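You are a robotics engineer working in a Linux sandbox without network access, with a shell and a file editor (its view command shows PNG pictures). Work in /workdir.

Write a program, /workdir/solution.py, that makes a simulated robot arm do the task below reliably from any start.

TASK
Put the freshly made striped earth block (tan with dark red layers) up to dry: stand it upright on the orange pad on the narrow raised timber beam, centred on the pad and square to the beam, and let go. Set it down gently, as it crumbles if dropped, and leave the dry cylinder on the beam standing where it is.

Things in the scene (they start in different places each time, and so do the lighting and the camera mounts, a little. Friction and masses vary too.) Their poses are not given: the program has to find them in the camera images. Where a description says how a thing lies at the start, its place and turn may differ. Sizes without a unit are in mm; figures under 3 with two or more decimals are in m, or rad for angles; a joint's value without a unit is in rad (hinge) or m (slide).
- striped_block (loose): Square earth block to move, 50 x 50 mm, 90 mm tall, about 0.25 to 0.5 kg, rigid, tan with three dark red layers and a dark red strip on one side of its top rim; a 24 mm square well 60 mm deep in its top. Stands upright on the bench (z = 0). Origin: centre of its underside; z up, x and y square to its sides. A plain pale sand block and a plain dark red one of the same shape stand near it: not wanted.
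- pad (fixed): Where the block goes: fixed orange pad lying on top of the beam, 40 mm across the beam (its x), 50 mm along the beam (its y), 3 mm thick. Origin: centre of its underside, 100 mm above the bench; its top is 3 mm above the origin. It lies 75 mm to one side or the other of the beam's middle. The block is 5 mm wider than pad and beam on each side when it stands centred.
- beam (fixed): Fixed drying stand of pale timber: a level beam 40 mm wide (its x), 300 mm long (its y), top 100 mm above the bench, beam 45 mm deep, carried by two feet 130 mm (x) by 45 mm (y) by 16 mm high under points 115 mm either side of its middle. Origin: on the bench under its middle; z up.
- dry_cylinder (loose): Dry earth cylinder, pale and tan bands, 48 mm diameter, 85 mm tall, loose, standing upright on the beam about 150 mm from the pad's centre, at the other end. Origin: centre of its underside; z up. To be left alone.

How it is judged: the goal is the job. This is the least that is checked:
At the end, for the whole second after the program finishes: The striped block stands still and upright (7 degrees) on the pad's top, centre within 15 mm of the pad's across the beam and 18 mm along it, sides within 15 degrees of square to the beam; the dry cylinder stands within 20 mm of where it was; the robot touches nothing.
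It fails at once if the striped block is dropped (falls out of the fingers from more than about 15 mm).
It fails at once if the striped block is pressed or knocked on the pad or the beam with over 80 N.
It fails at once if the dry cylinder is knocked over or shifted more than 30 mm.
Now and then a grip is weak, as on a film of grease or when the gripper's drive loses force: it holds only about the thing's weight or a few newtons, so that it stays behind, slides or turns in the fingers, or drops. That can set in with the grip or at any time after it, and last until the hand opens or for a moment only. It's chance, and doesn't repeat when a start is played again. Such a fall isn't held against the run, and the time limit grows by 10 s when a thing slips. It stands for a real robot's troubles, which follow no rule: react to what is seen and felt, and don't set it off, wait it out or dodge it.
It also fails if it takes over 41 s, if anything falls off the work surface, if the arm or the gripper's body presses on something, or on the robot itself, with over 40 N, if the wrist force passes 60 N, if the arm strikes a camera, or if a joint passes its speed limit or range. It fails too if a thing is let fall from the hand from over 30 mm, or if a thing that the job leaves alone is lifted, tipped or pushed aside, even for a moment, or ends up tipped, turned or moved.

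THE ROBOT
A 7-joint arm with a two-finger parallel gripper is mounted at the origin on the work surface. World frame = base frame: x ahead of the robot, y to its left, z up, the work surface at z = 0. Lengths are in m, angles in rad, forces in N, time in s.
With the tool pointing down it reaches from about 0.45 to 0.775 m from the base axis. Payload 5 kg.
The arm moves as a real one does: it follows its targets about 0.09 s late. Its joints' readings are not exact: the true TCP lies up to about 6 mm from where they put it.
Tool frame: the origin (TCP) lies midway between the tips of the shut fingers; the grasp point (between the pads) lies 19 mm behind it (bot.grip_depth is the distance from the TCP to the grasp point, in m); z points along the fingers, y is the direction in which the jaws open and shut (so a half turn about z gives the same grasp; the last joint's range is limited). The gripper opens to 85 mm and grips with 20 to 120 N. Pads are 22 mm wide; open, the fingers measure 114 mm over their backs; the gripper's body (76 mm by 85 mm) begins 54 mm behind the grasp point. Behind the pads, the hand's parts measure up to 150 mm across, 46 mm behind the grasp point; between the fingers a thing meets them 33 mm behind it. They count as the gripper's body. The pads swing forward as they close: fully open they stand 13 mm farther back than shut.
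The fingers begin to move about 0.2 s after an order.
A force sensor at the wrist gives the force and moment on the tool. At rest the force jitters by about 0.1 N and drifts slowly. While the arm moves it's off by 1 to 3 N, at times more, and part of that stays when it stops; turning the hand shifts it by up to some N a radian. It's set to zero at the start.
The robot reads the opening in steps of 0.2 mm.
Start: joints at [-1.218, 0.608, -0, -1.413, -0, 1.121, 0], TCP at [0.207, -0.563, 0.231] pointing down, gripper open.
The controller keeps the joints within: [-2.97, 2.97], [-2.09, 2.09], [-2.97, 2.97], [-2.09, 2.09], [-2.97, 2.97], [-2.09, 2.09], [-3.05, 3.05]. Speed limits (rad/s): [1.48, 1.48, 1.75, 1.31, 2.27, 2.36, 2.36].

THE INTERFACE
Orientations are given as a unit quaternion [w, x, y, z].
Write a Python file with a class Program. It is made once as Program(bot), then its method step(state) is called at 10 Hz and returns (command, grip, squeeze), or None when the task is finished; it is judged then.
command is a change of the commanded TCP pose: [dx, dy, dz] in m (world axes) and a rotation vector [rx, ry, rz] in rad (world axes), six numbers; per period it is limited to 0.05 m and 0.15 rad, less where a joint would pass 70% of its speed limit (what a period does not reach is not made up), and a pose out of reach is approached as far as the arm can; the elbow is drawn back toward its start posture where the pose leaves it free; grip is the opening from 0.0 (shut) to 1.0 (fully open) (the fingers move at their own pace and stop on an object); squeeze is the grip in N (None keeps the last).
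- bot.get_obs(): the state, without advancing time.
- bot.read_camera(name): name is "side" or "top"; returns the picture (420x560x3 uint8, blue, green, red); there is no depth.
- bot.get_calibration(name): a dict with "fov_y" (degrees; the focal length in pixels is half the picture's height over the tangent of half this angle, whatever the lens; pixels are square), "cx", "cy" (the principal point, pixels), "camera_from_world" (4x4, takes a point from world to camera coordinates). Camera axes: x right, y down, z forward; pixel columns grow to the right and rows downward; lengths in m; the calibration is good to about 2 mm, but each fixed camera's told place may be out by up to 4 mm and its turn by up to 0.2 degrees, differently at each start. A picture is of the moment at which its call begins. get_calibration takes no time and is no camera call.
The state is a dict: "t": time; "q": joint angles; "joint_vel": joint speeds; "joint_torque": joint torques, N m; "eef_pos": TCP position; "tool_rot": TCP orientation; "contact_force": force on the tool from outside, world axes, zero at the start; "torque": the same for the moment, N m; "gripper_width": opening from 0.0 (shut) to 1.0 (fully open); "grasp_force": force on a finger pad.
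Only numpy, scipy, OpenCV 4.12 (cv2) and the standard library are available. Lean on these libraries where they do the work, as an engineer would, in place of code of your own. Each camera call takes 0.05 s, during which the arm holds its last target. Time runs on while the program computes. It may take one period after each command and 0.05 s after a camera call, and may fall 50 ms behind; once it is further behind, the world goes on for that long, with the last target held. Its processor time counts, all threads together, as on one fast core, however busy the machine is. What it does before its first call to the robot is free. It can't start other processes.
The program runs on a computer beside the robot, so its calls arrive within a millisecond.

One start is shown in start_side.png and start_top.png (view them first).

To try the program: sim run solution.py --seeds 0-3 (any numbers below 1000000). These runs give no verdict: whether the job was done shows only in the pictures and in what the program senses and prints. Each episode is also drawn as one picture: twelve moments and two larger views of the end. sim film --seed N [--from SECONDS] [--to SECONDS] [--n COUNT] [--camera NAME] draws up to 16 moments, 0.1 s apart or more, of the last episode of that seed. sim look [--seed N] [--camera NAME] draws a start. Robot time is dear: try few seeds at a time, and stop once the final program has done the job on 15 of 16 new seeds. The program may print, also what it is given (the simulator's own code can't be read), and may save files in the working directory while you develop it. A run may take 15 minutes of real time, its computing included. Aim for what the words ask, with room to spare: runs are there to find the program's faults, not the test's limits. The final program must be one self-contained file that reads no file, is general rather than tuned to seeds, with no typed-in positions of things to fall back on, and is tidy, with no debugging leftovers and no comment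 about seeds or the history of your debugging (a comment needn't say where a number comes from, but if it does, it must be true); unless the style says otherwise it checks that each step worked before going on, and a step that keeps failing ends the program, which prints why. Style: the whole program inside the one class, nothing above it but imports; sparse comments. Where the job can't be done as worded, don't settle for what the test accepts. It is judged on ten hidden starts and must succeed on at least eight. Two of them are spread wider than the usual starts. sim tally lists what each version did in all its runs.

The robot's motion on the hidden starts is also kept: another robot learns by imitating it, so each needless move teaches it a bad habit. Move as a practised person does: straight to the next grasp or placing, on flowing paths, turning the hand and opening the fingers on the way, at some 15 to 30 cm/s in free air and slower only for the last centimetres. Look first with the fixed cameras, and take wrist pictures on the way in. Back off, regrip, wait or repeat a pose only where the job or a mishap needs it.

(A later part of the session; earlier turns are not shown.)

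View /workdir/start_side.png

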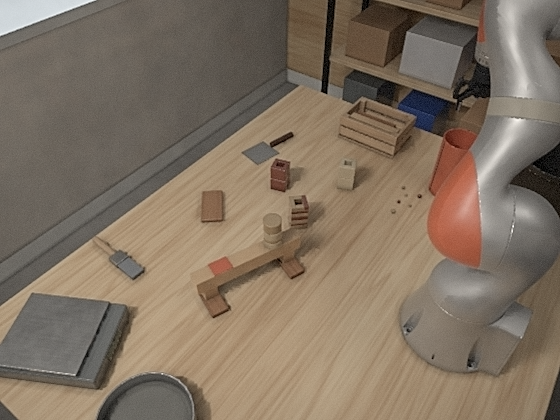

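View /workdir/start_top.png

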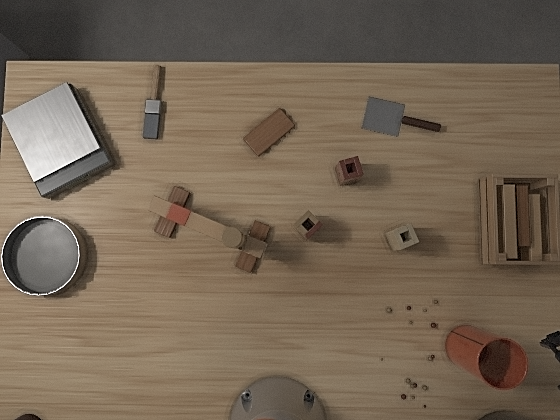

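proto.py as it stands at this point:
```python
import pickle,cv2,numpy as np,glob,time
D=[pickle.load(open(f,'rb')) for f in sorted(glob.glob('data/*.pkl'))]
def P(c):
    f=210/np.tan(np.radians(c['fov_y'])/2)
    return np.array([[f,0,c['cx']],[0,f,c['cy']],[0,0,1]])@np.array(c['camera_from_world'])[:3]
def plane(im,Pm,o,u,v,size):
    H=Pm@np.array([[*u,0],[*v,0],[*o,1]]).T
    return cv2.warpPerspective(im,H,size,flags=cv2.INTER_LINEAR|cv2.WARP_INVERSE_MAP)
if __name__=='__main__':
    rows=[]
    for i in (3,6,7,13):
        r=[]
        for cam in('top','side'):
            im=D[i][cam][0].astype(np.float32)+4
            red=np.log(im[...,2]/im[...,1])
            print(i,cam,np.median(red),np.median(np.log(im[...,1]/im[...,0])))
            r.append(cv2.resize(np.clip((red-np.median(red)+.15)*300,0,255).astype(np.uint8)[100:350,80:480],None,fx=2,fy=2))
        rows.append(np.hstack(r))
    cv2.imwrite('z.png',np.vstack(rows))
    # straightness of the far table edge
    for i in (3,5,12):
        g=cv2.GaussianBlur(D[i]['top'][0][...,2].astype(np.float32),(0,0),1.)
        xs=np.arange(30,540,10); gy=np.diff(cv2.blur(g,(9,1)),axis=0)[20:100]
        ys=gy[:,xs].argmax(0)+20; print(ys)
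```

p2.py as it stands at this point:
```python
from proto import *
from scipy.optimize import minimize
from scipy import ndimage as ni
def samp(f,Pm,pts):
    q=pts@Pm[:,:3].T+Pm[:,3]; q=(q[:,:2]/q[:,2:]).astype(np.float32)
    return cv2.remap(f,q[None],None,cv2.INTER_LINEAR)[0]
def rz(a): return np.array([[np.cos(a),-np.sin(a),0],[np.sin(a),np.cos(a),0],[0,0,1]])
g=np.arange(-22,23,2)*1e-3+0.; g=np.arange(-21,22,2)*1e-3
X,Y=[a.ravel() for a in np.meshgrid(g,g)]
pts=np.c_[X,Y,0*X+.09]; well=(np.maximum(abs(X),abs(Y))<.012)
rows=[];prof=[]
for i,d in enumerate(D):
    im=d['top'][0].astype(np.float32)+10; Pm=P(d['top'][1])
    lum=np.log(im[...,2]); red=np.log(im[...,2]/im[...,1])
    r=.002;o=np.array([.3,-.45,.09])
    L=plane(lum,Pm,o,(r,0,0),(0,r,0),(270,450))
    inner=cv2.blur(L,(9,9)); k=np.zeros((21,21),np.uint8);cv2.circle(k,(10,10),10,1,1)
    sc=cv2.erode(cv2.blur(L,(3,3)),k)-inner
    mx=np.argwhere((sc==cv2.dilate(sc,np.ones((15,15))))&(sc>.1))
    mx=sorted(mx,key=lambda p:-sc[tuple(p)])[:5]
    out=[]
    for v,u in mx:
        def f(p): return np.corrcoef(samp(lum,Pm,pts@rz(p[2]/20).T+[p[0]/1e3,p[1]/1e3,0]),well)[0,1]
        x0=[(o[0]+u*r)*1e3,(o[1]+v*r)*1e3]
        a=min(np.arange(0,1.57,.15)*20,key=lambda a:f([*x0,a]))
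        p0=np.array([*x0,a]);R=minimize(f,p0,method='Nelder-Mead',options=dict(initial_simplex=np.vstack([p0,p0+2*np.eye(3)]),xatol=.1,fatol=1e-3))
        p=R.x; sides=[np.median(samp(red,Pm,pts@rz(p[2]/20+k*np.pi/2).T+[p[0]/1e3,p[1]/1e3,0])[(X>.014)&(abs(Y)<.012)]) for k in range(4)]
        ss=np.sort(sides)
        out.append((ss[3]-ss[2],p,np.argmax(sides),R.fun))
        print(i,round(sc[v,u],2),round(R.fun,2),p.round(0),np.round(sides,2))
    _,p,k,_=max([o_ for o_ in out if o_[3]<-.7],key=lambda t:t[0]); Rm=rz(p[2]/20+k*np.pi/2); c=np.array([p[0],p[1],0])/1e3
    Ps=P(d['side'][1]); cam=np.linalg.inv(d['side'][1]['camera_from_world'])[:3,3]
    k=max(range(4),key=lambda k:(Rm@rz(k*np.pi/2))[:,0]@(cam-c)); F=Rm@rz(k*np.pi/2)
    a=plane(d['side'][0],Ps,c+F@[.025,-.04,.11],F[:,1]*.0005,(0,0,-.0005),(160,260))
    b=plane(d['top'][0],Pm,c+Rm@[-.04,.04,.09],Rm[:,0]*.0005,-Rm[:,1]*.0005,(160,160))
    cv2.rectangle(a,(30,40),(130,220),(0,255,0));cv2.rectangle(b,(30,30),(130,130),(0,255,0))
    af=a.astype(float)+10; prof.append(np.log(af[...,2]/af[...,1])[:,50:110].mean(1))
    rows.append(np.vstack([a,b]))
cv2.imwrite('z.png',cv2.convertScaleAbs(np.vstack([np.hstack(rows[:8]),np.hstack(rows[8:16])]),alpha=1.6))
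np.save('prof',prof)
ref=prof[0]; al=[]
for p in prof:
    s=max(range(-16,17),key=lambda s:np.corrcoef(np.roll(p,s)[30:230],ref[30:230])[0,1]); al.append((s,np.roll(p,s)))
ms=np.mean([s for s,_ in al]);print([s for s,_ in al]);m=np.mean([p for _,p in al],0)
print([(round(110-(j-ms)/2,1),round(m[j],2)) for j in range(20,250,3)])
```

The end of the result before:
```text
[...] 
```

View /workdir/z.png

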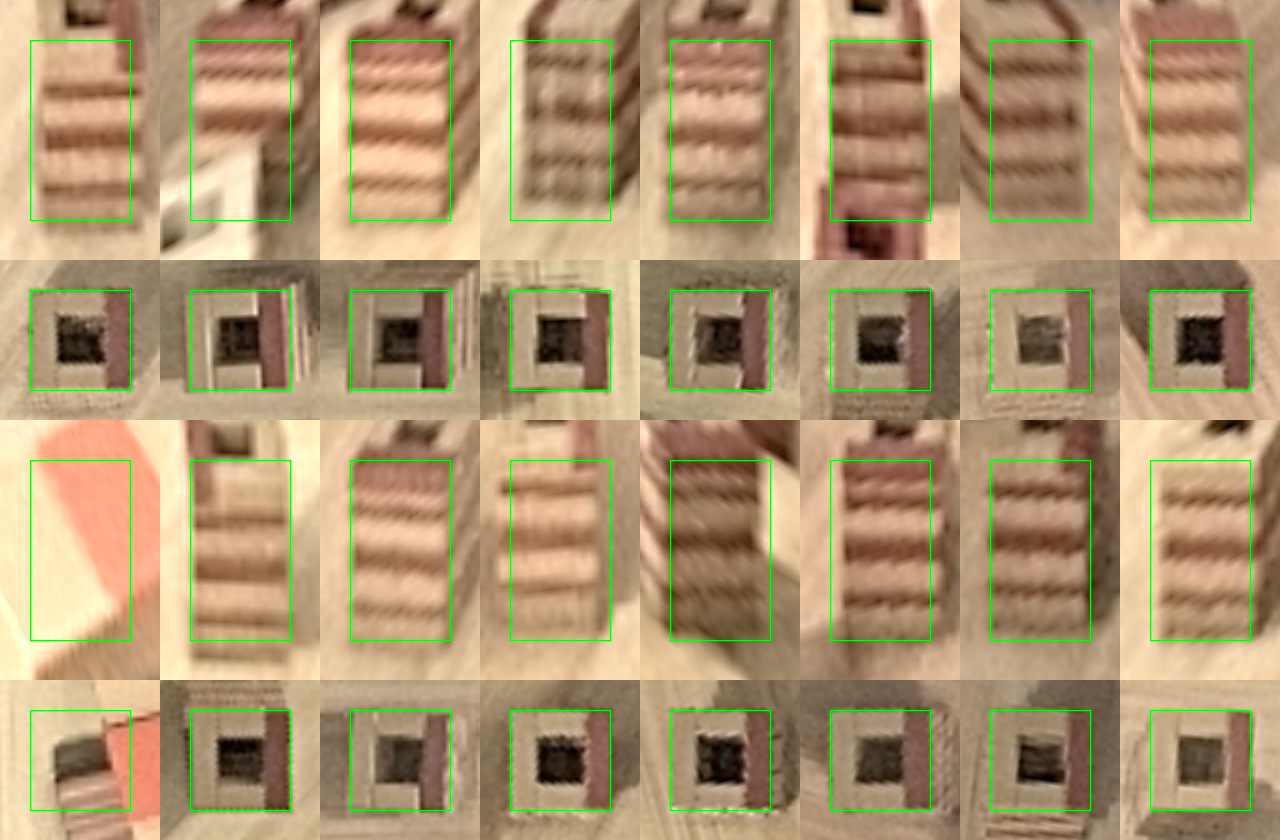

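```bash
cd /workdir; cat > vis.py <<'E'
import cv2
import numpy as np
from scipy.optimize import minimize
from scipy.spatial.transform import Rotation


class Program:
    HALF = np.array([0.025, 0.025, 0.045])
    LAYERS = ((-0.0255, 0.0035), (0.001, 0.006), (0.026, 0.0035))
    PAD_TOP = 0.103
    UP = np.array([0.0, 0.0, 1.0])
    MAP_ORIGIN, MAP_STEP, MAP_SIZE = np.array([0.25, -0.56]), 0.002, (300, 560)

    def __init__(self, bot):
        self.bot = bot
        cv2.setNumThreads(1)

    # ---- seeing

    def picture(self, name):
        cal = self.bot.get_calibration(name)
        image = np.log(self.bot.read_camera(name).astype(np.float32) + 10)
        f = image.shape[0] / 2 / np.tan(np.radians(cal["fov_y"]) / 2)
        lens = np.array([[f, 0, cal["cx"]], [0, f, cal["cy"]], [0, 0, 1]])
        pose = np.asarray(cal["camera_from_world"])
        return {"matrix": lens @ pose[:3], "eye": np.linalg.inv(pose)[:3, 3],
                "red": cv2.GaussianBlur(image[..., 2] - image[..., 1], (0, 0), 0.6),
                "dark": -image[..., 2]}

    @staticmethod
    def sample(view, channel, points):
        pixels = points @ view["matrix"][:, :3].T + view["matrix"][:, 3]
        pixels = (pixels[:, :2] / pixels[:, 2:]).astype(np.float32)
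        return cv2.remap(view[channel], pixels[None], None, cv2.INTER_LINEAR,
                         borderMode=cv2.BORDER_REPLICATE)[0]

    def plan_view(self, view, channel, z):
        (x, y), d = self.MAP_ORIGIN, self.MAP_STEP
        warp = view["matrix"] @ np.array([[d, 0, x], [0, d, y], [0, 0, z], [0, 0, 1]])
        return cv2.warpPerspective(view[channel], warp, self.MAP_SIZE,
                                   flags=cv2.INTER_LINEAR | cv2.WARP_INVERSE_MAP,
                                   borderMode=cv2.BORDER_REPLICATE)

    def peaks(self, score, count, z):
        rows, cols = np.nonzero(score == cv2.dilate(score, np.ones((21, 21), np.uint8)))
        best = np.argsort(-score[rows, cols])[:count]
        return [np.append(self.MAP_ORIGIN + self.MAP_STEP * np.array([cols[i], rows[i]]), z) for i in best]

    def spots(self, plan, inner, ring, count, z):
        kernel = cv2.circle(np.zeros((2 * ring + 1,) * 2, np.uint8), (ring, ring), ring, 1)
        return self.peaks(cv2.blur(plan, (inner, inner)) - cv2.dilate(cv2.blur(plan, (3, 3)), kernel), count, z)

    @staticmethod
    def grid(*axes):
        return np.stack(np.meshgrid(*axes), -1).reshape(-1, 3)

    @staticmethod
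    def span(half, step=0.002):
        return np.linspace(-half, half, int(round(2 * half / step)) + 1)

    def turn(self, yaw):
        return Rotation.from_rotvec(yaw * self.UP)

    # A model is a list of patterns: (channel, points, expected values).
    def match(self, view, model, pos, rot):
        total, axes = 0.0, rot.as_matrix().T
        for channel, points, expected in model:
            seen = self.sample(view, channel, points @ axes + pos)
            total += cv2.matchTemplate(seen[None], expected[None].astype(np.float32), cv2.TM_CCOEFF_NORMED)[0, 0]
        return total / len(model)

    def refine(self, view, model, pos, rot, turn_axes):
        def pose(x):
            return pos + [x[0] * 0.001, x[1] * 0.001, 0], Rotation.from_rotvec(0.02 * x[2:] @ turn_axes) * rot

        turn_axes = np.reshape(turn_axes, (-1, 3))
        n = 2 + len(turn_axes)
        fit = minimize(lambda x: -self.match(view, model, *pose(x)), np.zeros(n), method="Nelder-Mead",
                       options={"initial_simplex": np.vstack([np.zeros(n), 2.5 * np.eye(n)]),
                                "xatol": 0.2, "fatol": 0.002, "maxfev": 150})
        return (-fit.fun, *pose(fit.x))

    def search(self, view, model, pos, rot, reach):
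        shifts = self.grid(self.span(reach, 0.004), self.span(reach, 0.004), [0])
        return max(pos + shifts, key=lambda p: self.match(view, model, p, rot))

    def well_model(self):
        points = self.grid(self.span(0.021), self.span(0.021), [self.HALF[2]])
        return [("dark", points, np.abs(points[:, :2]).max(1) < 0.012)]

    def block_model(self, view, pos, rot):
        eye = rot.inv().apply(view["eye"] - pos)
        facing = (np.abs(eye) - self.HALF) / np.linalg.norm(eye)
        faces = []
        for k in np.nonzero(facing > 0.25)[0]:
            axes = [self.span(h + 0.005) for h in self.HALF]
            axes[k] = [np.sign(eye[k]) * self.HALF[k]]
            faces.append(self.grid(*axes))
        points = np.vstack(faces)
        outside = np.abs(points) > self.HALF + 1e-6
        x, y, z = points.T
        red = np.clip(np.minimum(x - 0.012, z - 0.039) / 0.002 + 0.5, 0, 1)
        for middle, half in self.LAYERS:
            red += np.clip((half - np.abs(z - middle)) / 0.002 + 0.5, 0, 1)
        red[outside.any(1)] = 0
        red[(np.abs(points) > self.HALF - 1e-6).sum(1) > 1] *= 0.5
        keep = ~(outside & (points * eye > 0) & (facing > 0)).any(1)
        keep &= (np.maximum(np.abs(x), np.abs(y)) > 0.0125) | (z < 0)
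        return [("red", points[keep], red[keep])]

    def stand_model(self):
        pad = self.grid(self.span(0.027), self.span(0.032), [0])
        foot = self.grid(np.r_[0.058 + self.span(0.021, 0.003), -0.058 + self.span(0.021, 0.003)],
                         self.span(0.036, 0.003), [0.016 - self.PAD_TOP])
        on_foot = (np.abs(foot[:, 0]) < 0.065) & (np.abs(foot[:, 1]) < 0.0225)
        return [("red", pad, (np.abs(pad[:, 0]) < 0.020) & (np.abs(pad[:, 1]) < 0.025)),
                ("red", np.vstack([foot + [0, -0.040, 0], foot + [0, 0.190, 0]]), np.tile(on_foot, 2))]

    def find_stand(self, top):
        model, fits = self.stand_model(), []
        for pos in self.spots(self.plan_view(top, "red", self.PAD_TOP), 15, 20, 4, self.PAD_TOP):
            rot = max(map(self.turn, np.radians(np.arange(0, 360, 5))), key=lambda r: self.match(top, model, pos, r))
            fits.append(self.refine(top, model, pos, rot, self.UP))
        return max(fits, key=lambda fit: fit[0]), [round(f[0],2) for f in fits]

    def find_upright(self, top):
        well, found = self.well_model(), []
        for pos in self.spots(self.plan_view(top, "dark", 2 * self.HALF[2]), 9, 10, 5, self.HALF[2]):
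            rot = max(map(self.turn, np.radians(np.arange(0, 90, 10))), key=lambda r: self.match(top, well, pos, r))
            score, pos, rot = self.refine(top, well, pos, rot, self.UP)
            if score > 0.65:
                rot = max((self.turn(k * np.pi / 2) * rot for k in range(4)),
                          key=lambda r: self.match(top, self.block_model(top, pos, r), pos, r))
                found.append((score,*self.refine(top, well + self.block_model(top, pos, rot), pos, rot, self.UP)))
        return found
E
cat > t1.py <<'E'
from proto import *
import vis
class B:
    def __init__(s,d): s.d=d
    def get_calibration(s,n): return s.d[n][1]
    def read_camera(s,n): return s.d[n][0]
acc=[]
for i,d in enumerate(D):
    p=vis.Program(B(d)); t=time.process_time()
    top,side=p.picture('top'),p.picture('side')
    (sc,pad,R),al=p.find_stand(top); t1=time.process_time()
    F=p.find_upright(top); t2=time.process_time()
    m=p.stand_model()[:1]; s2,pads,_=p.refine(side,m,p.search(side,m,pad,R,.016),R,[])
    print(i,'pad',np.array(al),pad.round(3),np.degrees(R.as_rotvec()[2]).round(),'side',round(s2,2),((pads-pad)*1e3).round(1),round(t1-t,2),round(t2-t1,2))
    for w,s,pos,rot in F:
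        m=p.block_model(side,pos,rot); s2,ps,rs=p.refine(side,m,p.search(side,m,pos+pads-pad,rot,.008),rot,p.UP)
        print('    ',round(w,2),round(s,2),pos.round(3),'side',round(s2,2),((ps-pos)*1e3).round(1),np.degrees((rs*rot.inv()).as_rotvec()[2]).round(1))
        if s2>.65:
            eye=rot.inv().apply(side['eye']-ps);k=np.argmax(abs(eye[:2])); zs=np.arange(-.055,.05,.001)
            pr=[]
            for z in zs:
                q=np.zeros((5,3));q[:,k]=.025*np.sign(eye[k]);q[:,1-k]=np.linspace(-.01,.01,5);q[:,2]=z
                pr.append(p.sample(side,'red',rot.apply(q)+ps).mean())
            acc.append(pr)
print([(int(round(z*1e3)),int(v*100)) for z,v in zip(zs,np.median(acc,0))])
E
python3 t1.py
```

```text
0 pad [0.86 0.41 0.34 0.51] [0.657 0.206 0.103] 155.0 side 0.9 [-12.3   4.9   0. ] 0.29 0.2
     0.87 0.64 [ 0.461 -0.325  0.045] side 0.49 [  0.6 -13.1   0. ] 2.1
     0.85 0.42 [ 0.606 -0.215  0.045] side 0.15 [-14.1   8.    0. ] -0.6
     0.86 0.9 [ 0.478 -0.19   0.045] side 0.8 [-7.8  2.6  0. ] -1.2
1 pad [0.81 0.44 0.36 0.35] [0.575 0.21  0.103] 4.0 side 0.87 [-1.9  4.7  0. ] 0.36 0.15
     0.9 0.37 [ 0.502 -0.14   0.045] side 0.27 [23.1 14.3  0. ] -18.3
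     0.89 0.65 [ 0.615 -0.215  0.045] side 0.3 [-6.2  7.8  0. ] 3.7
     0.86 0.91 [ 0.528 -0.256  0.045] side 0.59 [ 0.6 -0.8  0. ] -0.5
     0.66 0.66 [0.602 0.353 0.045] side 0.27 [-41.  -25.4   0. ] 77.8
2 pad [0.89 0.43 0.39 0.5 ] [0.431 0.037 0.103] -21.0 side 0.89 [0.3 7.1 0. ] 0.18 0.11
     0.81 0.44 [ 0.487 -0.139  0.045] side 0.03 [ 6.9 -5.8  0. ] 5.1
     0.86 0.64 [ 0.487 -0.3    0.045] side 0.47 [-23.9 -21.4   0. ] 17.6
     0.82 0.88 [ 0.656 -0.266  0.045] side 0.67 [1.5 5.3 0. ] -0.0
3 pad [0.38 0.77 0.4  0.42] [0.648 0.196 0.103] 24.0 side 0.9 [-1.6 -5.   0. ] 0.15 0.11
     0.86 0.38 [ 0.472 -0.309  0.045] side 0.05 [  3.9 -18.6   0. ] 1.0
     0.89 0.64 [ 0.603 -0.217  0.045] side 0.31 [-7.8  5.6  0. ] 22.1
     0.87 0.92 [ 0.554 -0.089  0.045] side 0.55 [ 0.3 -5.6  0. ] -0.6
     0.65 0.38 [ 0.256 -0.363  0.045] side 0.09 [ -3.4 -11.5   0. ] -6.5
4 pad [0.38 0.87 0.44 0.45] [0.569 0.208 0.103] 158.0 side 0.9 [-2.5  7.5  0. ] 0.18 0.08
     0.83 0.43 [ 0.618 -0.21   0.045] side 0.01 [-9.7 21.1  0. ] -1.2
     0.86 0.6 [ 0.482 -0.303  0.045] side 0.26 [ 0.9 17.6  0. ] 2.5
     0.85 0.9 [ 0.53  -0.188  0.045] side 0.73 [0.5 5.4 0. ] 0.2
5 pad [0.81 0.47 0.35 0.36] [0.55  0.171 0.103] -11.0 side 0.87 [-0.5  3.2  0. ] 0.19 0.19
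     0.87 0.65 [ 0.467 -0.142  0.045] side 0.39 [-5.3  9.6  0. ] 1.4
     0.82 0.36 [ 0.458 -0.304  0.045] side 0.06 [19.3 -1.   0. ] -2.8
     0.83 0.86 [ 0.533 -0.26   0.045] side 0.49 [ 2.7 -1.3  0. ] -2.4
6 pad [0.85 0.31 0.42 0.4 ] [0.427 0.067 0.103] -5.0 side 0.9 [2.8 4.2 0. ] 0.26 0.17
     0.9 0.39 [ 0.487 -0.108  0.045] side 0.09 [-22.2  11.7   0. ] -33.0
     0.96 0.67 [ 0.455 -0.349  0.045] side 0.34 [-3.7 12.1  0. ] -0.3
     0.86 0.89 [ 0.703 -0.136  0.045] side 0.74 [ 3.8 -0.8  0. ] -1.5
7 pad [0.83 0.42 0.44 0.43] [0.626 0.223 0.103] 165.0 side 0.9 [0.1 6.9 0. ] 0.3 0.12
     0.9 0.91 [ 0.46  -0.04   0.045] side 0.6 [2.5 2.8 0. ] -0.1
     0.8 0.38 [ 0.462 -0.282  0.045] side 0.27 [-17.9  12.1   0. ] 9.9
     0.85 0.62 [ 0.643 -0.205  0.045] side 0.32 [-3.  13.5  0. ] 2.5
8 pad [0.82 0.39 0.4  0.39] [0.48  0.329 0.103] -166.0 side 0.9 [-6.8 -1.   0. ] 0.19 0.12
     0.91 0.92 [ 0.512 -0.01   0.045] side 0.71 [-2.5 -4.2  0. ] 1.0
     0.83 0.3 [ 0.598 -0.219  0.045] side 0.08 [-19.4 -21.6   0. ] 17.7
     0.85 0.58 [ 0.472 -0.353  0.045] side 0.29 [-6.5  6.   0. ] -0.8
     0.82 0.85 [0.516 0.331 0.045] side 0.38 [-14.2 -22.6   0. ] -16.7
9 pad [0.42 0.83 0.47 0.43] [0.479 0.34  0.103] -167.0 side 0.91 [-12.1   6.7   0. ] 0.18 0.14
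     0.88 0.66 [ 0.418 -0.172  0.045] side 0.38 [-16.4  17.5   0. ] -9.9
     0.86 0.39 [ 0.488 -0.316  0.045] side 0.14 [-25.9  -2.9   0. ] 5.4
     0.81 0.89 [ 0.66  -0.207  0.045] side 0.74 [-7.9 10.4  0. ] 1.3
     0.68 0.47 [0.513 0.343 0.045] side 0.38 [-18.  -14.3   0. ] -16.6
10 pad [0.84 0.49 0.37 0.48] [0.587 0.283 0.103] 162.0 side 0.9 [-6.2  9.3  0. ] 0.22 0.11
     0.83 0.45 [ 0.658 -0.201  0.045] side 0.18 [-10.4   9.2   0. ] 18.1
     0.86 0.63 [ 0.506 -0.35   0.045] side 0.31 [-7.1 19.1  0. ] 1.0
     0.86 0.9 [ 0.423 -0.19   0.045] side 0.64 [-2.   7.6  0. ] 0.2
11 pad [0.45 0.8  0.47 0.35] [0.584 0.246 0.103] 156.0 side 0.89 [6.  4.1 0. ] 0.19 0.11
     0.89 0.89 [ 0.429 -0.11   0.045] side 0.8 [ 7.8 -0.7  0. ] -1.4
     0.85 0.32 [ 0.445 -0.291  0.045] side 0.15 [15.  20.5  0. ] -0.6
     0.83 0.59 [ 0.581 -0.167  0.045] side 0.27 [3.1 9.3 0. ] 5.5
12 pad [0.44 0.82 0.46 0.42] [0.548 0.343 0.103] 164.0 side 0.88 [-0.7  4.2  0. ] 0.18 0.1
     0.89 0.93 [ 0.527 -0.103  0.045] side 0.55 [1.8 2.2 0. ] 1.3
     0.83 0.39 [ 0.492 -0.304  0.045] side 0.16 [-7.3 15.5  0. ] 13.9
     0.88 0.65 [ 0.573 -0.217  0.045] side 0.32 [-1.7  9.5  0. ] 1.1
13 pad [0.83 0.5  0.31 0.37] [0.464 0.2   0.103] -12.0 side 0.88 [-6.2  2.   0. ] 0.19 0.12
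     0.94 0.39 [ 0.511 -0.126  0.045] side 0.26 [ 7.2 -3.4  0. ] -2.7
     0.89 0.92 [ 0.447 -0.262  0.045] side 0.74 [-5.9  0.2  0. ] -0.8
     0.92 0.66 [ 0.594 -0.227  0.045] side 0.3 [-5.2 -1.2  0. ] 1.4
14 pad [0.78 0.49 0.36 0.41] [0.627 0.088 0.103] 19.0 side 0.87 [ 0.3 -2.1  0. ] 0.17 0.12
     0.87 0.65 [ 0.46  -0.085  0.045] side 0.42 [-7.9  3.4  0. ] -12.5
     0.83 0.38 [ 0.638 -0.223  0.045] side 0.05 [  8.8 -10.5   0. ] -16.5
     0.77 0.72 [ 0.383 -0.41   0.045] side 0.83 [ 2.6 -3.3  0. ] -0.3
15 pad [0.82 0.49 0.36 0.4 ] [0.612 0.279 0.103] 157.0 side 0.87 [-4.7  2.5  0. ] 0.18 0.11
     0.91 0.4 [ 0.513 -0.289  0.045] side 0.01 [ -0.6 -10.6   0. ] -1.8
     0.94 0.67 [ 0.504 -0.079  0.045] side 0.41 [-9.8  9.9  0. ] 4.6
     0.89 0.92 [ 0.622 -0.13   0.045] side 0.64 [-4.   0.5  0. ] -1.9
[(-55, 13), (-54, 13), (-53, 13), (-52, 13), (-51, 13), (-50, 14), (-49, 14), (-48, 14), (-47, 15), (-46, 15), (-45, 16), (-44, 17), (-43, 17), (-42, 18), (-41, 18), (-40, 18), (-39, 18), (-38, 19), (-37, 19), (-36, 19), (-35, 19), (-34, 19), (-33, 19), (-32, 19), (-31, 20), (-30, 21), (-29, 22), (-28, 23), (-27, 24), (-26, 25), (-25, 26), (-24, 26), (-23, 26), (-22, 26), (-21, 25), (-20, 24), (-19, 23), (-18, 22), (-17, 21), (-16, 21), (-15, 20), (-14, 20), (-13, 20), (-12, 20), (-11, 20), (-10, 20), (-9, 21), (-8, 22), (-7, 23), (-6, 24), (-5, 26), (-4, 28), (-3, 30), (-2, 32), (-1, 34), (0, 34), (1, 34), (2, 34), (3, 33), (4, 32), (5, 30), (6, 29), (7, 28), (8, 26), (9, 25), (10, 23), (11, 22), (12, 21), (13, 20), (14, 20), (15, 20), (16, 20), (17, 20), (18, 21), (19, 22), (20, 23), (21, 24), (22, 26), (23, 27), (24, 29), (25, 30), (26, 30), (27, 30), (28, 30), (29, 28), (30, 27), (31, 25), (32, 23), (33, 22), (34, 21), (35, 20), (36, 20), (37, 19), (38, 19), (39, 19), (40, 19), (41, 18), (42, 18), (43, 18), (44, 18), (45, 17), (46, 17), (47, 17), (48, 17), (49, 17), (50, 17)]
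```

```bash
cd /workdir; cat > solution.py <<'E'
import cv2
import numpy as np
from scipy.optimize import minimize
from scipy.spatial.transform import Rotation


class Program:
    """Stands the striped block on the pad. A pose is (position, Rotation); a block's position is its middle."""

    UP = np.array([0.0, 0.0, 1.0])
    HALF = np.array([0.025, 0.025, 0.045])
    LAYERS = ((-0.024, 0.0035), (0.002, 0.006), (0.027, 0.0035))  # middle, half thickness
    PAD_TOP = 0.103
    MAP_ORIGIN, MAP_STEP, MAP_SIZE = np.array([0.25, -0.56]), 0.002, (300, 560)
    JOINT_RANGE = np.array([2.97, 2.09, 2.97, 2.09, 2.97, 2.09, 3.05])
    JOINT_SPEED = np.array([1.48, 1.48, 1.75, 1.31, 2.27, 2.36, 2.36])
    PERIOD, SPEED, ACCEL, CREEP = 0.1, 0.28, 0.55, 0.012
    STROKE, SQUEEZE = 0.085, 40.0
    TRAVEL_Z, CARRY_Z, HOVER = 0.23, 0.215, 0.035
    ATTEMPTS = 4

    class Stop(Exception):
        """The job cannot go on."""

    class Retry(Exception):
        """The block has to be found and picked up again."""

    def __init__(self, bot):
        cv2.setNumThreads(1)
        self.bot = bot
        self.grip, self.squeeze = 1.0, self.SQUEEZE
        self.job = self.run()

    def step(self, state):
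        self.state = state
        try:
            return next(self.job, None)
        except self.Stop as reason:
            print("Giving up:", reason)
            return None

    # ---- the job

    def run(self):
        self.target = self.home = self.hand()
        top, side = self.picture("top"), self.picture("side")
        self.find_stand(top, side)
        self.find_blocks(top, side)
        for _ in range(self.ATTEMPTS):
            try:
                yield from self.pick()
                yield from self.carry()
                yield from self.set_down()
                yield from self.let_go()
                return
            except self.Retry as reason:
                print("Trying again:", reason)
                yield from self.find_again()
        raise self.Stop("the block is not on the pad after %d attempts" % self.ATTEMPTS)

    def pick(self):
        (pos, rot), self.opening, self.goal_rot = self.plan_grasp()
        self.grip = self.opening / self.STROKE
        here = self.target[0]
        height = max(self.TRAVEL_Z, pos[2] + 0.08)
        if np.linalg.norm((pos - here)[:2]) < 0.03:
            way = [here, np.append(pos[:2], max(here[2], pos[2] + 0.05)), pos]
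        else:
            way = [here, np.append(here[:2], max(here[2], height)), np.append(pos[:2], height), pos]
        bias = self.state["contact_force"]
        for command in self.follow(self.rounded(way, 0.16, 0.09), rot, 0.0, 0.06):
            if np.linalg.norm(self.state["contact_force"] - bias) > 15:
                raise self.Retry("the hand met something on the way to the block")
            yield command
        self.grip, widths = 0.0, []
        while len(widths) < 4 or (abs(widths[-1] - widths[-2]) > 0.0005 and len(widths) < 20):
            yield self.move(*self.target)
            widths.append(self.width())
        self.check_held()
        self.in_hand = rot.inv().apply(self.block[0] - pos), rot.inv() * self.block[1]

    def carry(self):
        end, rot = self.hand_for(self.goal + self.HOVER * self.UP, self.goal_rot)
        for command in self.follow(self.carry_path(self.target[0], end), rot, 0.07, 0.02, end_speed=0.05):
            self.check_held()
            yield command

    def set_down(self):
        self.see_in_hand()
        for _ in range(3):
            yield from self.lower()
            score, pos, rot = self.see_block(self.picture("side"), self.goal + self.side_shift, self.goal_rot)
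            miss = pos - self.side_shift - self.goal
            if score < 0.4 or np.linalg.norm(miss) < 0.005:
                return
            hand_pos, hand_rot = self.hand()
            self.in_hand = hand_rot.inv().apply(self.goal + miss - hand_pos), self.in_hand[1]
            self.sag = 0.0
            yield from self.follow(self.rounded([self.target[0], hand_pos + 0.008 * self.UP]), self.target[1])

    def lower(self):
        """Goes straight down, finishing any sideways correction early, and creeps until the pad takes the weight."""
        pos, rot = self.hand_for(self.goal, self.goal_rot)
        creep_from = pos[2] + 0.004 + self.sag
        forces = [self.state["contact_force"][2]] * 3
        while True:
            self.check_held()
            force = self.state["contact_force"][2]
            if force - np.median(forces[-4:]) > 2.0:
                return
            forces.append(force)
            here, facing = self.target
            if here[2] < pos[2] - 0.012:
                raise self.Stop("the block did not meet the pad")
            aside, twist = (pos - here) * [1, 1, 0], (rot * facing.inv()).as_rotvec()
            shift = aside * min(1, 0.004 / max(np.linalg.norm(aside), 1e-9))
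            twist *= min(1, 0.05 / max(np.linalg.norm(twist), 1e-9))
            drop = np.clip(0.6 * (here[2] - creep_from), self.CREEP * self.PERIOD, 0.006)
            if np.linalg.norm(aside) > 0.004 and here[2] < creep_from + 0.004:
                drop = 0.0
            yield self.move(here + shift - drop * self.UP, Rotation.from_rotvec(twist) * facing)

    def let_go(self):
        self.grip = 1.0
        pos, rot = self.hand()
        for _ in range(15):
            yield self.move(*self.target)
            if self.width() > 0.068:
                break
        else:
            raise self.Stop("the fingers do not open")
        yield from self.follow(self.rounded([self.target[0], pos - rot.apply([0, 0, 0.075])]), self.target[1])
        self.block = self.goal, self.goal_rot
        score, pos, rot = self.see_block(self.picture("side"), self.goal + self.side_shift, self.goal_rot)
        miss = np.linalg.norm(pos - self.side_shift - self.goal)
        if score < 0.4 or miss > 0.010:
            raise self.Retry("the block is not seen centred on the pad")
        print("Done: the block stands %.1f mm from the pad's centre." % (1000 * miss))

    def find_again(self):
        self.grip = 1.0
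        for _ in range(5):
            yield self.move(*self.target)
        score, pos, rot = self.see_block(self.picture("side"), self.block[0] + self.side_shift, self.block[1])
        if score > 0.5:
            self.block = pos - self.side_shift, rot
            return
        here = self.target[0]
        height = max(here[2], self.TRAVEL_Z + 0.03)
        way = [here, np.append(here[:2], height), np.append(self.home[0][:2], height)]
        yield from self.follow(self.rounded(way), self.home[1], 0.05)
        self.find_blocks(self.picture("top"), self.picture("side"))

    def check_held(self):
        if not 0.044 < self.width() < 0.060:
            raise self.Retry("the block is not between the fingers")

    # ---- planning

    def hand_for(self, pos, rot):
        hand_rot = rot * self.in_hand[1].inv()
        return pos - hand_rot.apply(self.in_hand[0]), hand_rot

    def plan_grasp(self):
        """Chooses grasp, opening and final turn together, for clearance first and little joint travel second."""
        centre, block_rot = self.block
        axis = block_rot.apply(self.UP)
        if axis[2] > 0.7:
            grasps = [(centre + 0.005 * self.UP, self.turn(k * np.pi / 2) * block_rot * Rotation.from_rotvec([np.pi, 0, 0]))
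                      for k in range(4)]
        else:
            grasps = []
            for lean in np.radians([15, 30, 45, 60]):
                z = -np.cos(lean) * self.UP - np.sin(lean) * axis
                for y in np.cross(self.UP, axis), np.cross(axis, self.UP):
                    grasps.append((centre + 0.028 * axis + 0.005 * self.UP + self.bot.grip_depth * z,
                                   Rotation.from_matrix(np.column_stack([np.cross(y, z), y, z]))))
        options, now = [], self.joints(*self.target)
        for pos, rot in grasps:
            room, opening = max((min(self.clearance(pos, rot, w), w / 2 - self.HALF[0]), w)
                                for w in (0.085, 0.079, 0.073, 0.067))
            at_grasp = self.joints(pos, rot)
            for k in range(4):
                goal_rot = self.turn(k * np.pi / 2) * self.stand_rot
                change = goal_rot * block_rot.inv()
                end = self.goal + change.apply(pos - centre), change * rot
                at_end = self.joints(*end)
                least = min(room, self.clearance(*end, self.STROKE), 0.015)
                if least > 0 and np.all(np.abs([at_grasp, at_end]) < self.JOINT_RANGE - 0.02):
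                    travel = np.abs(at_grasp - now)[4:].sum() + np.abs(at_end - at_grasp)[4:].sum()
                    turning = (rot * self.target[1].inv()).magnitude() + change.magnitude()
                    options.append((0.5 * travel + turning - 600 * least, (pos, rot), opening, goal_rot))
        if not options:
            raise self.Stop("the block lies where the hand cannot take it")
        return min(options, key=lambda option: option[0])[1:]

    def clearance(self, pos, rot, opening):
        """Least distance from the hand's outline to the bench, the stand, the cylinder and the other blocks."""
        back = opening / 2 + 0.0145
        sections = [(0.011, back, 0.010), (0.013, back, 0.030), (0.016, back + 0.008, 0.048), (0.020, 0.075, 0.065),
                    (0.038, 0.043, 0.073), (0.045, 0.045, 0.14), (0.065, 0.065, 0.19), (0.07, 0.07, 0.30)]
        points = pos + rot.apply(np.vstack([self.grid([-x, 0, x], [-y, y], [-z]) for x, y, z in sections]))
        least = points[:, 2].min() + 0.005
        for centre, turn, half in self.stand_boxes + [(*block, self.HALF) for block in self.others]:
            beyond = np.abs(turn.inv().apply(points - centre)) - half
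            least = min(least, (np.linalg.norm(np.maximum(beyond, 0), axis=1) + np.minimum(beyond.max(1), 0)).min())
        return least

    @staticmethod
    def joints(pos, rot):
        """Elbow-up joint angles for one pose or many; infinite where out of reach."""
        shoulder, upper, fore, tool = 0.36, 0.42, 0.40, 0.30
        x, y, z = (pos - rot.apply([0, 0, tool]) - [0, 0, shoulder]).T
        cosine = (x * x + y * y + z * z - upper ** 2 - fore ** 2) / (2 * upper * fore)
        bend, base = np.arccos(np.clip(cosine, -1, 0.99)), np.arctan2(y, x)
        lean = np.arctan2(np.hypot(x, y), z) - np.arctan2(fore * np.sin(bend), upper + fore * np.cos(bend))
        forearm = Rotation.from_euler("ZY", np.stack([base, lean + bend], -1))
        wrist = (forearm.inv() * rot * Rotation.from_rotvec([0, 0, np.pi])).as_euler("ZYZ").T
        return np.stack([base, lean, 0 * base, np.where(cosine < 0.97, -bend, -9.0), *wrist], -1)

    def carry_path(self, start, end):
        """The shortest arc over the blocks and the beam that passes beside the cylinder, never above it."""
        height = self.CARRY_Z + end[2] - self.goal[2] - self.HOVER
        first, last = np.append(start[:2], height), np.append(end[:2], height)
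        if np.linalg.norm(last - first) < 0.04:
            return self.rounded([start, np.append(start[:2], end[2] + 0.005), np.append(end[:2], end[2] + 0.005), end])
        across = np.cross(self.UP, last - first) / np.linalg.norm(last - first)
        routes = [[]] + [[np.append(self.cylinder[:2], height) + across * d * side]
                         for d in (0.11, 0.13, 0.15, 0.18) for side in (1, -1)]

        def cost(path):
            gap = np.linalg.norm(path[:, :2] - self.cylinder[:2], axis=1)
            radius = np.linalg.norm(path[:, :2], axis=1)
            faults = [min(0.10, gap[0]) - gap.min(), min(0.43, radius[0], radius[-1]) - radius.min(), radius.max() - 0.76]
            return np.linalg.norm(np.diff(path, axis=0), axis=1).sum() + 30 * np.maximum(faults, 0).sum()

        return min((self.rounded([start, first, *via, last, end], 0.12, 0.085) for via in routes), key=cost)

    @staticmethod
    def rounded(way, level_cut=0.1, upright_cut=0.05):
        """Points along a polyline whose corners are cut by parabolas."""
        way = [p for i, p in enumerate(way) if i == 0 or np.linalg.norm(p - way[i - 1]) > 1e-3 or i == len(way) - 1]
        t = np.linspace(0, 1, 25)[:, None]
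        points = [way[0]]
        for i in range(1, len(way) - 1):
            ends = []
            for j in i - 1, i + 1:
                leg = way[j] - way[i]
                cut = upright_cut if np.linalg.norm(leg[:2]) < 1e-3 else level_cut
                share = 0.9 if j in (0, len(way) - 1) else 0.5
                ends.append(way[i] + leg * min(cut / max(np.linalg.norm(leg), 1e-9), share))
            points.extend((1 - t) ** 2 * ends[0] + 2 * t * (1 - t) * way[i] + t ** 2 * ends[1])
        points = np.array(points + [way[-1]])
        arc = np.r_[0, np.cumsum(np.linalg.norm(np.diff(points, axis=0), axis=1) + 1e-9)]
        return np.column_stack([np.interp(np.linspace(0, arc[-1], 100), arc, c) for c in points.T])

    # ---- moving

    def hand(self):
        return np.array(self.state["eef_pos"]), Rotation.from_quat(self.state["tool_rot"], scalar_first=True)

    def width(self):
        return self.state["gripper_width"] * self.STROKE

    def move(self, pos, rot):
        command = np.r_[pos - self.target[0], (rot * self.target[1].inv()).as_rotvec()]
        self.target = pos, rot
        return command, self.grip, self.squeeze

    def follow(self, path, rot, turn_after=0.0, turn_before=0.0, end_speed=0.0):
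        """Runs along evenly spaced points within the speed limits, turning the hand to rot on the way."""
        first_rot, ds = self.target[1], max(np.linalg.norm(path[1] - path[0]), 1e-6)
        arc = ds * np.arange(len(path))
        margins = np.minimum([turn_after, turn_before], 0.3 * arc[-1])
        share = np.clip((arc - margins[0]) / (arc[-1] - margins.sum()), 0, 1)
        share = share * share * (3 - 2 * share)
        twist = (rot * first_rot.inv()).as_rotvec()
        joints = np.unwrap(self.joints(path, Rotation.from_rotvec(share[:, None] * twist) * first_rot), axis=0)
        slowness = np.maximum((np.abs(np.gradient(joints, ds, axis=0)) / (0.6 * self.JOINT_SPEED)).max(1),
                              np.gradient(share, ds) * np.linalg.norm(twist) / 1.2)
        bend = np.linalg.norm(np.gradient(np.gradient(path, ds, axis=0), ds, axis=0), axis=1)
        speed = 1 / np.maximum(np.maximum(slowness, np.sqrt(bend / (2 * self.ACCEL))), 1 / self.SPEED)
        speed[0], speed[-1] = 0.0, end_speed
        speed = np.sqrt((speed ** 2 + 2 * self.ACCEL * np.abs(arc[:, None] - arc)).min(1))
        times = np.r_[0, np.cumsum(2 * ds / (speed[1:] + speed[:-1]))]
        for t in np.linspace(0, times[-1], int(np.ceil(times[-1] / self.PERIOD)) + 1)[1:]:
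            pos = np.array([np.interp(t, times, c) for c in path.T])
            yield self.move(pos, Rotation.from_rotvec(np.interp(t, times, share) * twist) * first_rot)

    # ---- finding things

    def find_stand(self, top, side):
        model, fits = self.stand_model(), []
        for pos in self.spots(self.plan_view(top, "red", self.PAD_TOP), 15, 20, 4, self.PAD_TOP):
            rots = self.turn(np.radians(np.arange(0, 360, 5))[:, None])
            fits.append(max(((self.match(top, model, pos, rot), pos, rot) for rot in rots), key=lambda fit: fit[0]))
        score, pad, rot = self.refine(top, model, *max(fits, key=lambda fit: fit[0])[1:], self.UP)
        if score < 0.6:
            raise self.Stop("the pad and its stand are not in sight")
        middle = pad - 0.0015 * self.UP
        score, seen, _ = self.refine(side, model[:1], self.search(side, model[:1], middle, rot, 0.02), rot, [])
        if score < 0.6:
            raise self.Stop("the side camera does not see the pad")
        # The cameras disagree a little; the working frame lies between them, nearer the top camera's.
        self.top_shift, self.side_shift = -0.3 * (seen - middle), 0.7 * (seen - middle)
        foot = (pad - self.top_shift) * [1, 1, 0]
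        self.goal, self.stand_rot = foot + (self.PAD_TOP + self.HALF[2]) * self.UP, rot
        self.cylinder = foot + rot.apply([0, 0.15, 0.1425])
        self.stand_boxes = [(foot + rot.apply([0, 0.075, 0.05]), rot, [0.02, 0.15, 0.05]),
                            (self.cylinder, rot, [0.026, 0.034, 0.0425])]
        self.stand_boxes += [(foot + rot.apply([0, y, 0.008]), rot, [0.065, 0.0225, 0.008]) for y in (-0.04, 0.19)]

    def find_blocks(self, top, side):
        well, found = self.well_model(), []
        for pos in self.spots(self.plan_view(top, "dark", 2 * self.HALF[2]), 9, 10, 5, self.HALF[2]):
            if self.over_beam(pos):
                continue
            rot = max(self.turn(np.radians(np.arange(0, 90, 10))[:, None]), key=lambda r: self.match(top, well, pos, r))
            score, pos, rot = self.refine(top, well, pos, rot, self.UP)
            if score > 0.7:
                rots = [self.turn(k * np.pi / 2) * rot for k in range(4)]
                found.append(max(((self.match(top, self.block_model(top, pos, r, 0.6), pos, r), pos, r) for r in rots),
                                 key=lambda fit: fit[0]))
        found.sort(key=lambda fit: fit[0])
        if not found or found[-1][0] < 0.65:
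            raise self.Stop("the striped block is not in sight")
        _, pos, rot = found.pop()
        _, pos, rot = self.refine(top, well + self.block_model(top, pos, rot, 0.6), pos, rot, self.UP)
        self.block = pos - self.top_shift, rot
        self.others = [(pos - self.top_shift, rot) for _, pos, rot in found]

    def over_beam(self, pos):
        centre, rot, half = self.stand_boxes[0]
        return np.all(np.abs(rot.inv().apply(pos - centre))[:2] < np.add(half[:2], 0.02))

    def see_block(self, side, pos, rot, turn_axes=UP):
        model = self.block_model(side, pos, rot)
        return self.refine(side, model, self.search(side, model, pos, rot, 0.012), rot, turn_axes)

    def see_in_hand(self):
        """Measures the held block against the pad in one picture, so camera and arm errors cancel."""
        self.state = self.bot.get_obs()
        hand_pos, hand_rot = self.hand()
        expected = hand_pos + hand_rot.apply(self.in_hand[0]), hand_rot * self.in_hand[1]
        score, pos, rot = self.see_block(self.picture("side"), expected[0] + self.side_shift, expected[1])
        self.sag = 0.0
        if score > 0.4:
            self.in_hand = hand_rot.inv().apply(pos - self.side_shift - hand_pos), self.in_hand[1]

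    # ---- pictures and models; a model is a list of (channel, points, expected values, weight)

    def picture(self, name):
        calibration = self.bot.get_calibration(name)
        image = np.log(self.bot.read_camera(name).astype(np.float32) + 10)
        f = image.shape[0] / 2 / np.tan(np.radians(calibration["fov_y"]) / 2)
        lens = np.array([[f, 0, calibration["cx"]], [0, f, calibration["cy"]], [0, 0, 1]])
        pose = np.asarray(calibration["camera_from_world"])
        return {"matrix": lens @ pose[:3], "eye": np.linalg.inv(pose)[:3, 3], "dark": -image[..., 2],
                "red": cv2.GaussianBlur(image[..., 2] - image[..., 1], (0, 0), 0.6)}

    def plan_view(self, view, channel, z):
        (x, y), d = self.MAP_ORIGIN, self.MAP_STEP
        warp = view["matrix"] @ np.array([[d, 0, x], [0, d, y], [0, 0, z], [0, 0, 1]])
        return cv2.warpPerspective(view[channel], warp, self.MAP_SIZE, flags=cv2.INTER_LINEAR | cv2.WARP_INVERSE_MAP,
                                   borderMode=cv2.BORDER_REPLICATE)

    def peaks(self, score, count, z):
        rows, cols = np.nonzero(score == cv2.dilate(score, np.ones((21, 21), np.uint8)))
        best = np.argsort(-score[rows, cols])[:count]
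        return [np.append(self.MAP_ORIGIN + self.MAP_STEP * np.array([cols[i], rows[i]]), z) for i in best]

    def spots(self, plan, inner, ring, count, z):
        """Places that stand out from the whole of a ring around them."""
        kernel = cv2.circle(np.zeros((2 * ring + 1,) * 2, np.uint8), (ring, ring), ring, 1)
        return self.peaks(cv2.blur(plan, (inner, inner)) - cv2.dilate(cv2.blur(plan, (3, 3)), kernel), count, z)

    @staticmethod
    def match(view, model, pos, rot):
        matrix = view["matrix"] @ np.vstack([np.column_stack([rot.as_matrix(), pos]), [0, 0, 0, 1]])
        total = 0.0
        for channel, points, expected, weight in model:
            pixels = cv2.perspectiveTransform(points[None], matrix).astype(np.float32)
            seen = cv2.remap(view[channel], pixels, None, cv2.INTER_LINEAR, borderMode=cv2.BORDER_REPLICATE)[0]
            seen, expected = seen - seen.mean(), expected - expected.mean()
            total += weight * (seen @ expected) / np.sqrt((seen @ seen) * (expected @ expected) + 1e-12)
        return total / sum(part[3] for part in model)

    def search(self, view, model, pos, rot, reach):
        shifts = self.grid(self.span(reach, 0.004), self.span(reach, 0.004), [0])
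        return max(pos + shifts, key=lambda p: self.match(view, model, p, rot))

    def refine(self, view, model, pos, rot, turn_axes):
        """Best (score, position, rotation) at the same height, turning only about the given axes."""
        def pose(x):
            return pos + [x[0] * 0.001, x[1] * 0.001, 0], Rotation.from_rotvec(0.02 * x[2:] @ turn_axes) * rot

        turn_axes = np.reshape(turn_axes, (-1, 3))
        n = 2 + len(turn_axes)
        fit = minimize(lambda x: -self.match(view, model, *pose(x)), np.zeros(n), method="Nelder-Mead",
                       options={"initial_simplex": np.vstack([np.zeros(n), 2.5 * np.eye(n)]),
                                "xatol": 0.25, "fatol": 0.002, "maxfev": 150})
        return (-fit.fun, *pose(fit.x))

    def well_model(self):
        points = self.grid(self.span(0.021), self.span(0.021), [self.HALF[2]])
        return [("dark", points, 1.0 * (np.abs(points[:, :2]).max(1) < 0.012), 1.0)]

    def block_model(self, view, pos, rot, least_facing=0.25):
        """The red layers and rim strip on each face in view, with a border of background round the outline."""
        eye = rot.inv().apply(view["eye"] - pos)
        facing = (np.abs(eye) - self.HALF) / np.linalg.norm(eye)
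        model = []
        for k in np.nonzero(facing > least_facing)[0]:
            axes = [self.span(half + 0.005) for half in self.HALF]
            axes[k] = [np.sign(eye[k]) * self.HALF[k]]
            points = self.grid(*axes)
            x, y, z = points.T
            outside = np.abs(points) > self.HALF + 1e-6
            red = np.clip(np.minimum(x - 0.012, z - 0.039) / 0.002 + 0.5, 0, 1)
            for middle, half in self.LAYERS:
                red += np.clip((half - np.abs(z - middle)) / 0.002 + 0.5, 0, 1)
            red[outside.any(1)] = 0
            red[(np.abs(points) > self.HALF - 1e-6).sum(1) > 1] *= 0.5
            keep = ~(outside & (points * eye > 0) & (facing > 0)).any(1)
            keep &= (np.maximum(np.abs(x), np.abs(y)) > 0.0125) & (z > -0.04)
            if keep.any():
                model.append(("red", points[keep], red[keep], facing[k] * keep.sum() / 750))
        return model

    def stand_model(self):
        """The pad and both feet, about the pad's centre, with +y toward the cylinder."""
        pad = self.grid(self.span(0.027), self.span(0.032), [0])
        toe = self.span(0.021, 0.003)
        foot = self.grid(np.r_[toe - 0.058, toe + 0.058], self.span(0.036, 0.003), [0.016 - self.PAD_TOP])
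        on_pad = np.all(np.abs(pad[:, :2]) < [0.020, 0.025], axis=1)
        on_foot = np.all(np.abs(foot[:, :2]) < [0.065, 0.0225], axis=1)
        return [("red", pad, 1.0 * on_pad, 1.0),
                ("red", np.vstack([foot + [0, -0.04, 0], foot + [0, 0.19, 0]]), 1.0 * np.tile(on_foot, 2), 1.0)]

    @staticmethod
    def grid(*axes):
        return np.stack(np.meshgrid(*axes), -1).reshape(-1, 3).astype(float)

    @staticmethod
    def span(half, step=0.002):
        return np.linspace(-half, half, int(round(2 * half / step)) + 1)

    def turn(self, yaw):
        return Rotation.from_rotvec(yaw * self.UP)
E
cat > t2.py <<'E'
from proto import *
import solution
from scipy.spatial.transform import Rotation
class B:
    grip_depth=.0187
    def __init__(s,d): s.d=d
    def get_calibration(s,n): return s.d[n][1]
    def read_camera(s,n): return s.d[n][0]
if __name__=='__main__':
  for i,d in enumerate(D):
    p=solution.Program(B(d)); t=time.process_time()
    p.step(d['st']); t=time.process_time()-t
    if i==0: print(p.joints(*p.home))
    (pos,rot),op,gr=p.plan_grasp()
    p.in_hand = rot.inv().apply(p.block[0] - pos), rot.inv() * p.block[1]
    end=p.hand_for(p.goal+p.HOVER*p.UP,gr); path=p.carry_path(pos,end[0]); p.target=pos,rot
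    n=len(list(p.follow(path,end[1],.07,.02,.05)))
    side=p.picture('side'); t1=time.process_time(); s,ps,_=p.see_block(side,p.block[0]+p.side_shift,p.block[1]); t1=time.process_time()-t1
    print(i,round(t,2),p.block[0].round(3),len(p.others),op,'clr',round(p.clearance(pos,rot,op),3),'q7',p.joints(pos,rot)[6].round(2),p.joints(*end)[6].round(2),'n',n,'cyl',np.linalg.norm(path[:,:2]-p.cylinder[:2],axis=1).min().round(3),'rmin',np.linalg.norm(path[:,:2],axis=1).min().round(3),'side',round(s,2),((ps-p.side_shift-p.block[0])*1e3).round(1),round(t1,3))
E
python3 t2.py
cat > harness.py <<'E'

import pickle, os, time
Base = Program
class Program(Base):
    def __init__(s, bot):
        super().__init__(bot); s.log=[]; s.pics=[]; s.fits=[]; s.job=s.wrap(s.job)
    def picture(s,name):
        v=super().picture(name); s.pics.append((s.state['t'],name,v,s.state)); return v
    def see_block(s,side,pos,rot,*a,**k):
        r=super().see_block(side,pos,rot,*a,**k)
        s.fits.append((s.state['t'],pos,rot,r))
        print('  t=%.1f see %.2f'%(s.state['t'],r[0]),((r[1]-pos)*1e3).round(1),np.degrees((r[2]*rot.inv()).as_rotvec()).round(1)); return r
    def wrap(s,job):
        try:
            for c in job:
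                s.log.append((dict(s.state),s.target[0].copy(),s.grip,s.job_name(job))); yield c
        except s.Stop as e: print('STOP',e)
        print('  finished t=%.1f'%s.state['t'])
        if MEASURE:
            here=s.target[0]; away=s.turn(-.6).apply(here); away*=.55/np.linalg.norm(away[:2]); away[2]=.3
            yield from s.follow(s.rounded([here,np.append(here[:2],.3),away]),s.turn(-.6)*s.target[1])
            top=s.picture('top'); p=s.goal+s.top_shift
            m=s.well_model()
            rot=max((s.turn(k*np.pi/2)*s.goal_rot for k in range(4)),key=lambda r:s.match(top,s.block_model(top,p,r,.6),p,r))
            m=m+s.block_model(top,p,rot,.6)
            sc,q,r=s.refine(top,m,s.search(top,m,p,rot,.016),rot,s.UP)
            print('  MEASURED %.2f world'%sc,((q-p)*1e3).round(1)[:2],'beam',(s.stand_rot.inv().apply(q-p)*1e3).round(1)[:2],'yaw %.1f'%np.degrees((r*rot.inv()).as_rotvec()[2]))
        os.makedirs('logs',exist_ok=True); k=len(os.listdir('logs'))
        pickle.dump(dict(log=s.log,pics=s.pics,fits=s.fits,goal=s.goal,side_shift=s.side_shift,top_shift=s.top_shift,stand_rot=s.stand_rot),open('logs/%03d.pkl'%k,'wb')); print('  log',k)
    def job_name(s,job):
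        g=job.gi_yieldfrom; return g.__name__ if g else ''
E
cat > mk.sh <<'E'
(cat solution.py; echo "MEASURE=${1:-1}"; cat harness.py; cat ${2:-/dev/null}) > dev.py
E
cat > show.py <<'E'
import pickle,sys,numpy as np
np.set_printoptions(suppress=True,linewidth=200)
L=pickle.load(open('logs/%03d.pkl'%int(sys.argv[1]),'rb'))
a,b=(float(sys.argv[2]),float(sys.argv[3])) if len(sys.argv)>2 else (0,99)
for st,tg,g,n in L['log']:
    if a<=st['t']<=b: print('%.2f %-8s'%(st['t'],n),(st['eef_pos']*1e3).round(1),((tg-st['eef_pos'])*1e3).round(1),'F',st['contact_force'].round(1),'M',st['torque'].round(2),'w %.1f g %.1f gf %.1f'%(st['gripper_width']*85,g,st['grasp_force']))
E
```

```text
[-1.21799959e+00  6.07170722e-01 -0.00000000e+00 -1.41258046e+00
  1.72682087e-06  1.12184324e+00  1.48821291e-06]
0 0.24 [ 0.474 -0.189  0.045] 2 0.085 clr 0.056 q7 0.59 0.75 n 28 cyl 0.107 rmin 0.511 side 0.84 [ 2.9 -0.6  0. ] 0.012
1 0.22 [ 0.527 -0.255  0.045] 2 0.085 clr 0.025 q7 -0.45 0.28 n 27 cyl 0.15 rmin 0.55 side 0.62 [ 1.4 -3.7  0. ] 0.013
2 0.16 [ 0.656 -0.263  0.045] 2 0.085 clr 0.065 q7 1.17 2.03 n 24 cyl 0.15 rmin 0.433 side 0.69 [-0.1 -0.5  0. ] 0.014
3 0.14 [ 0.553 -0.091  0.045] 2 0.085 clr 0.038 q7 -0.06 -0.12 n 21 cyl 0.15 rmin 0.561 side 0.63 [0.8 1.  0. ] 0.014
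4 0.14 [ 0.53  -0.185  0.045] 2 0.085 clr 0.034 q7 -0.56 -0.83 n 25 cyl 0.108 rmin 0.561 side 0.77 [ 1.8 -0.6  0. ] 0.014
5 0.14 [ 0.533 -0.259  0.045] 2 0.085 clr 0.04 q7 1.98 2.07 n 25 cyl 0.15 rmin 0.543 side 0.74 [ 1.2 -2.   0. ] 0.011
6 0.14 [ 0.704 -0.135  0.045] 2 0.085 clr 0.065 q7 -0.07 0.25 n 23 cyl 0.15 rmin 0.434 side 0.79 [-0.6 -3.3  0. ] 0.014
7 0.13 [ 0.46  -0.039  0.045] 2 0.085 clr 0.04 q7 0.42 0.6 n 23 cyl 0.109 rmin 0.461 side 0.72 [ 2.  -2.2  0. ] 0.015
8 0.17 [ 0.51  -0.01   0.045] 2 0.085 clr 0.042 q7 0.18 0.35 n 24 cyl 0.103 rmin 0.441 side 0.76 [ 3.3 -1.5  0. ] 0.035
9 0.15 [ 0.656 -0.205  0.045] 2 0.085 clr 0.065 q7 0.55 0.39 n 32 cyl 0.101 rmin 0.586 side 0.79 [3.2 5.4 0. ] 0.014
10 0.16 [ 0.422 -0.188  0.045] 2 0.085 clr 0.065 q7 1.23 2.35 n 30 cyl 0.105 rmin 0.462 side 0.7 [ 2.9 -0.6  0. ] 0.019
11 0.21 [ 0.431 -0.109  0.045] 2 0.085 clr 0.065 q7 0.79 0.83 n 26 cyl 0.107 rmin 0.445 side 0.85 [ 0.4 -3.3  0. ] 0.015
12 0.15 [ 0.528 -0.102  0.045] 2 0.085 clr 0.04 q7 0.07 0.84 n 27 cyl 0.107 rmin 0.537 side 0.66 [ 1.5 -0.9  0. ] 0.019
13 0.13 [ 0.446 -0.261  0.045] 2 0.085 clr 0.053 q7 0.7 0.62 n 26 cyl 0.15 rmin 0.455 side 0.82 [-0.3 -0.6  0. ] 0.011
14 0.12 [ 0.383 -0.411  0.045] 2 0.085 clr 0.065 q7 0.62 1.37 n 30 cyl 0.15 rmin 0.525 side 0.85 [1.3 0.1 0. ] 0.011
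15 0.12 [ 0.621 -0.129  0.045] 2 0.085 clr 0.034 q7 1.25 2.41 n 25 cyl 0.113 rmin 0.634 side 0.72 [-0.9 -0.7  0. ] 0.017
```

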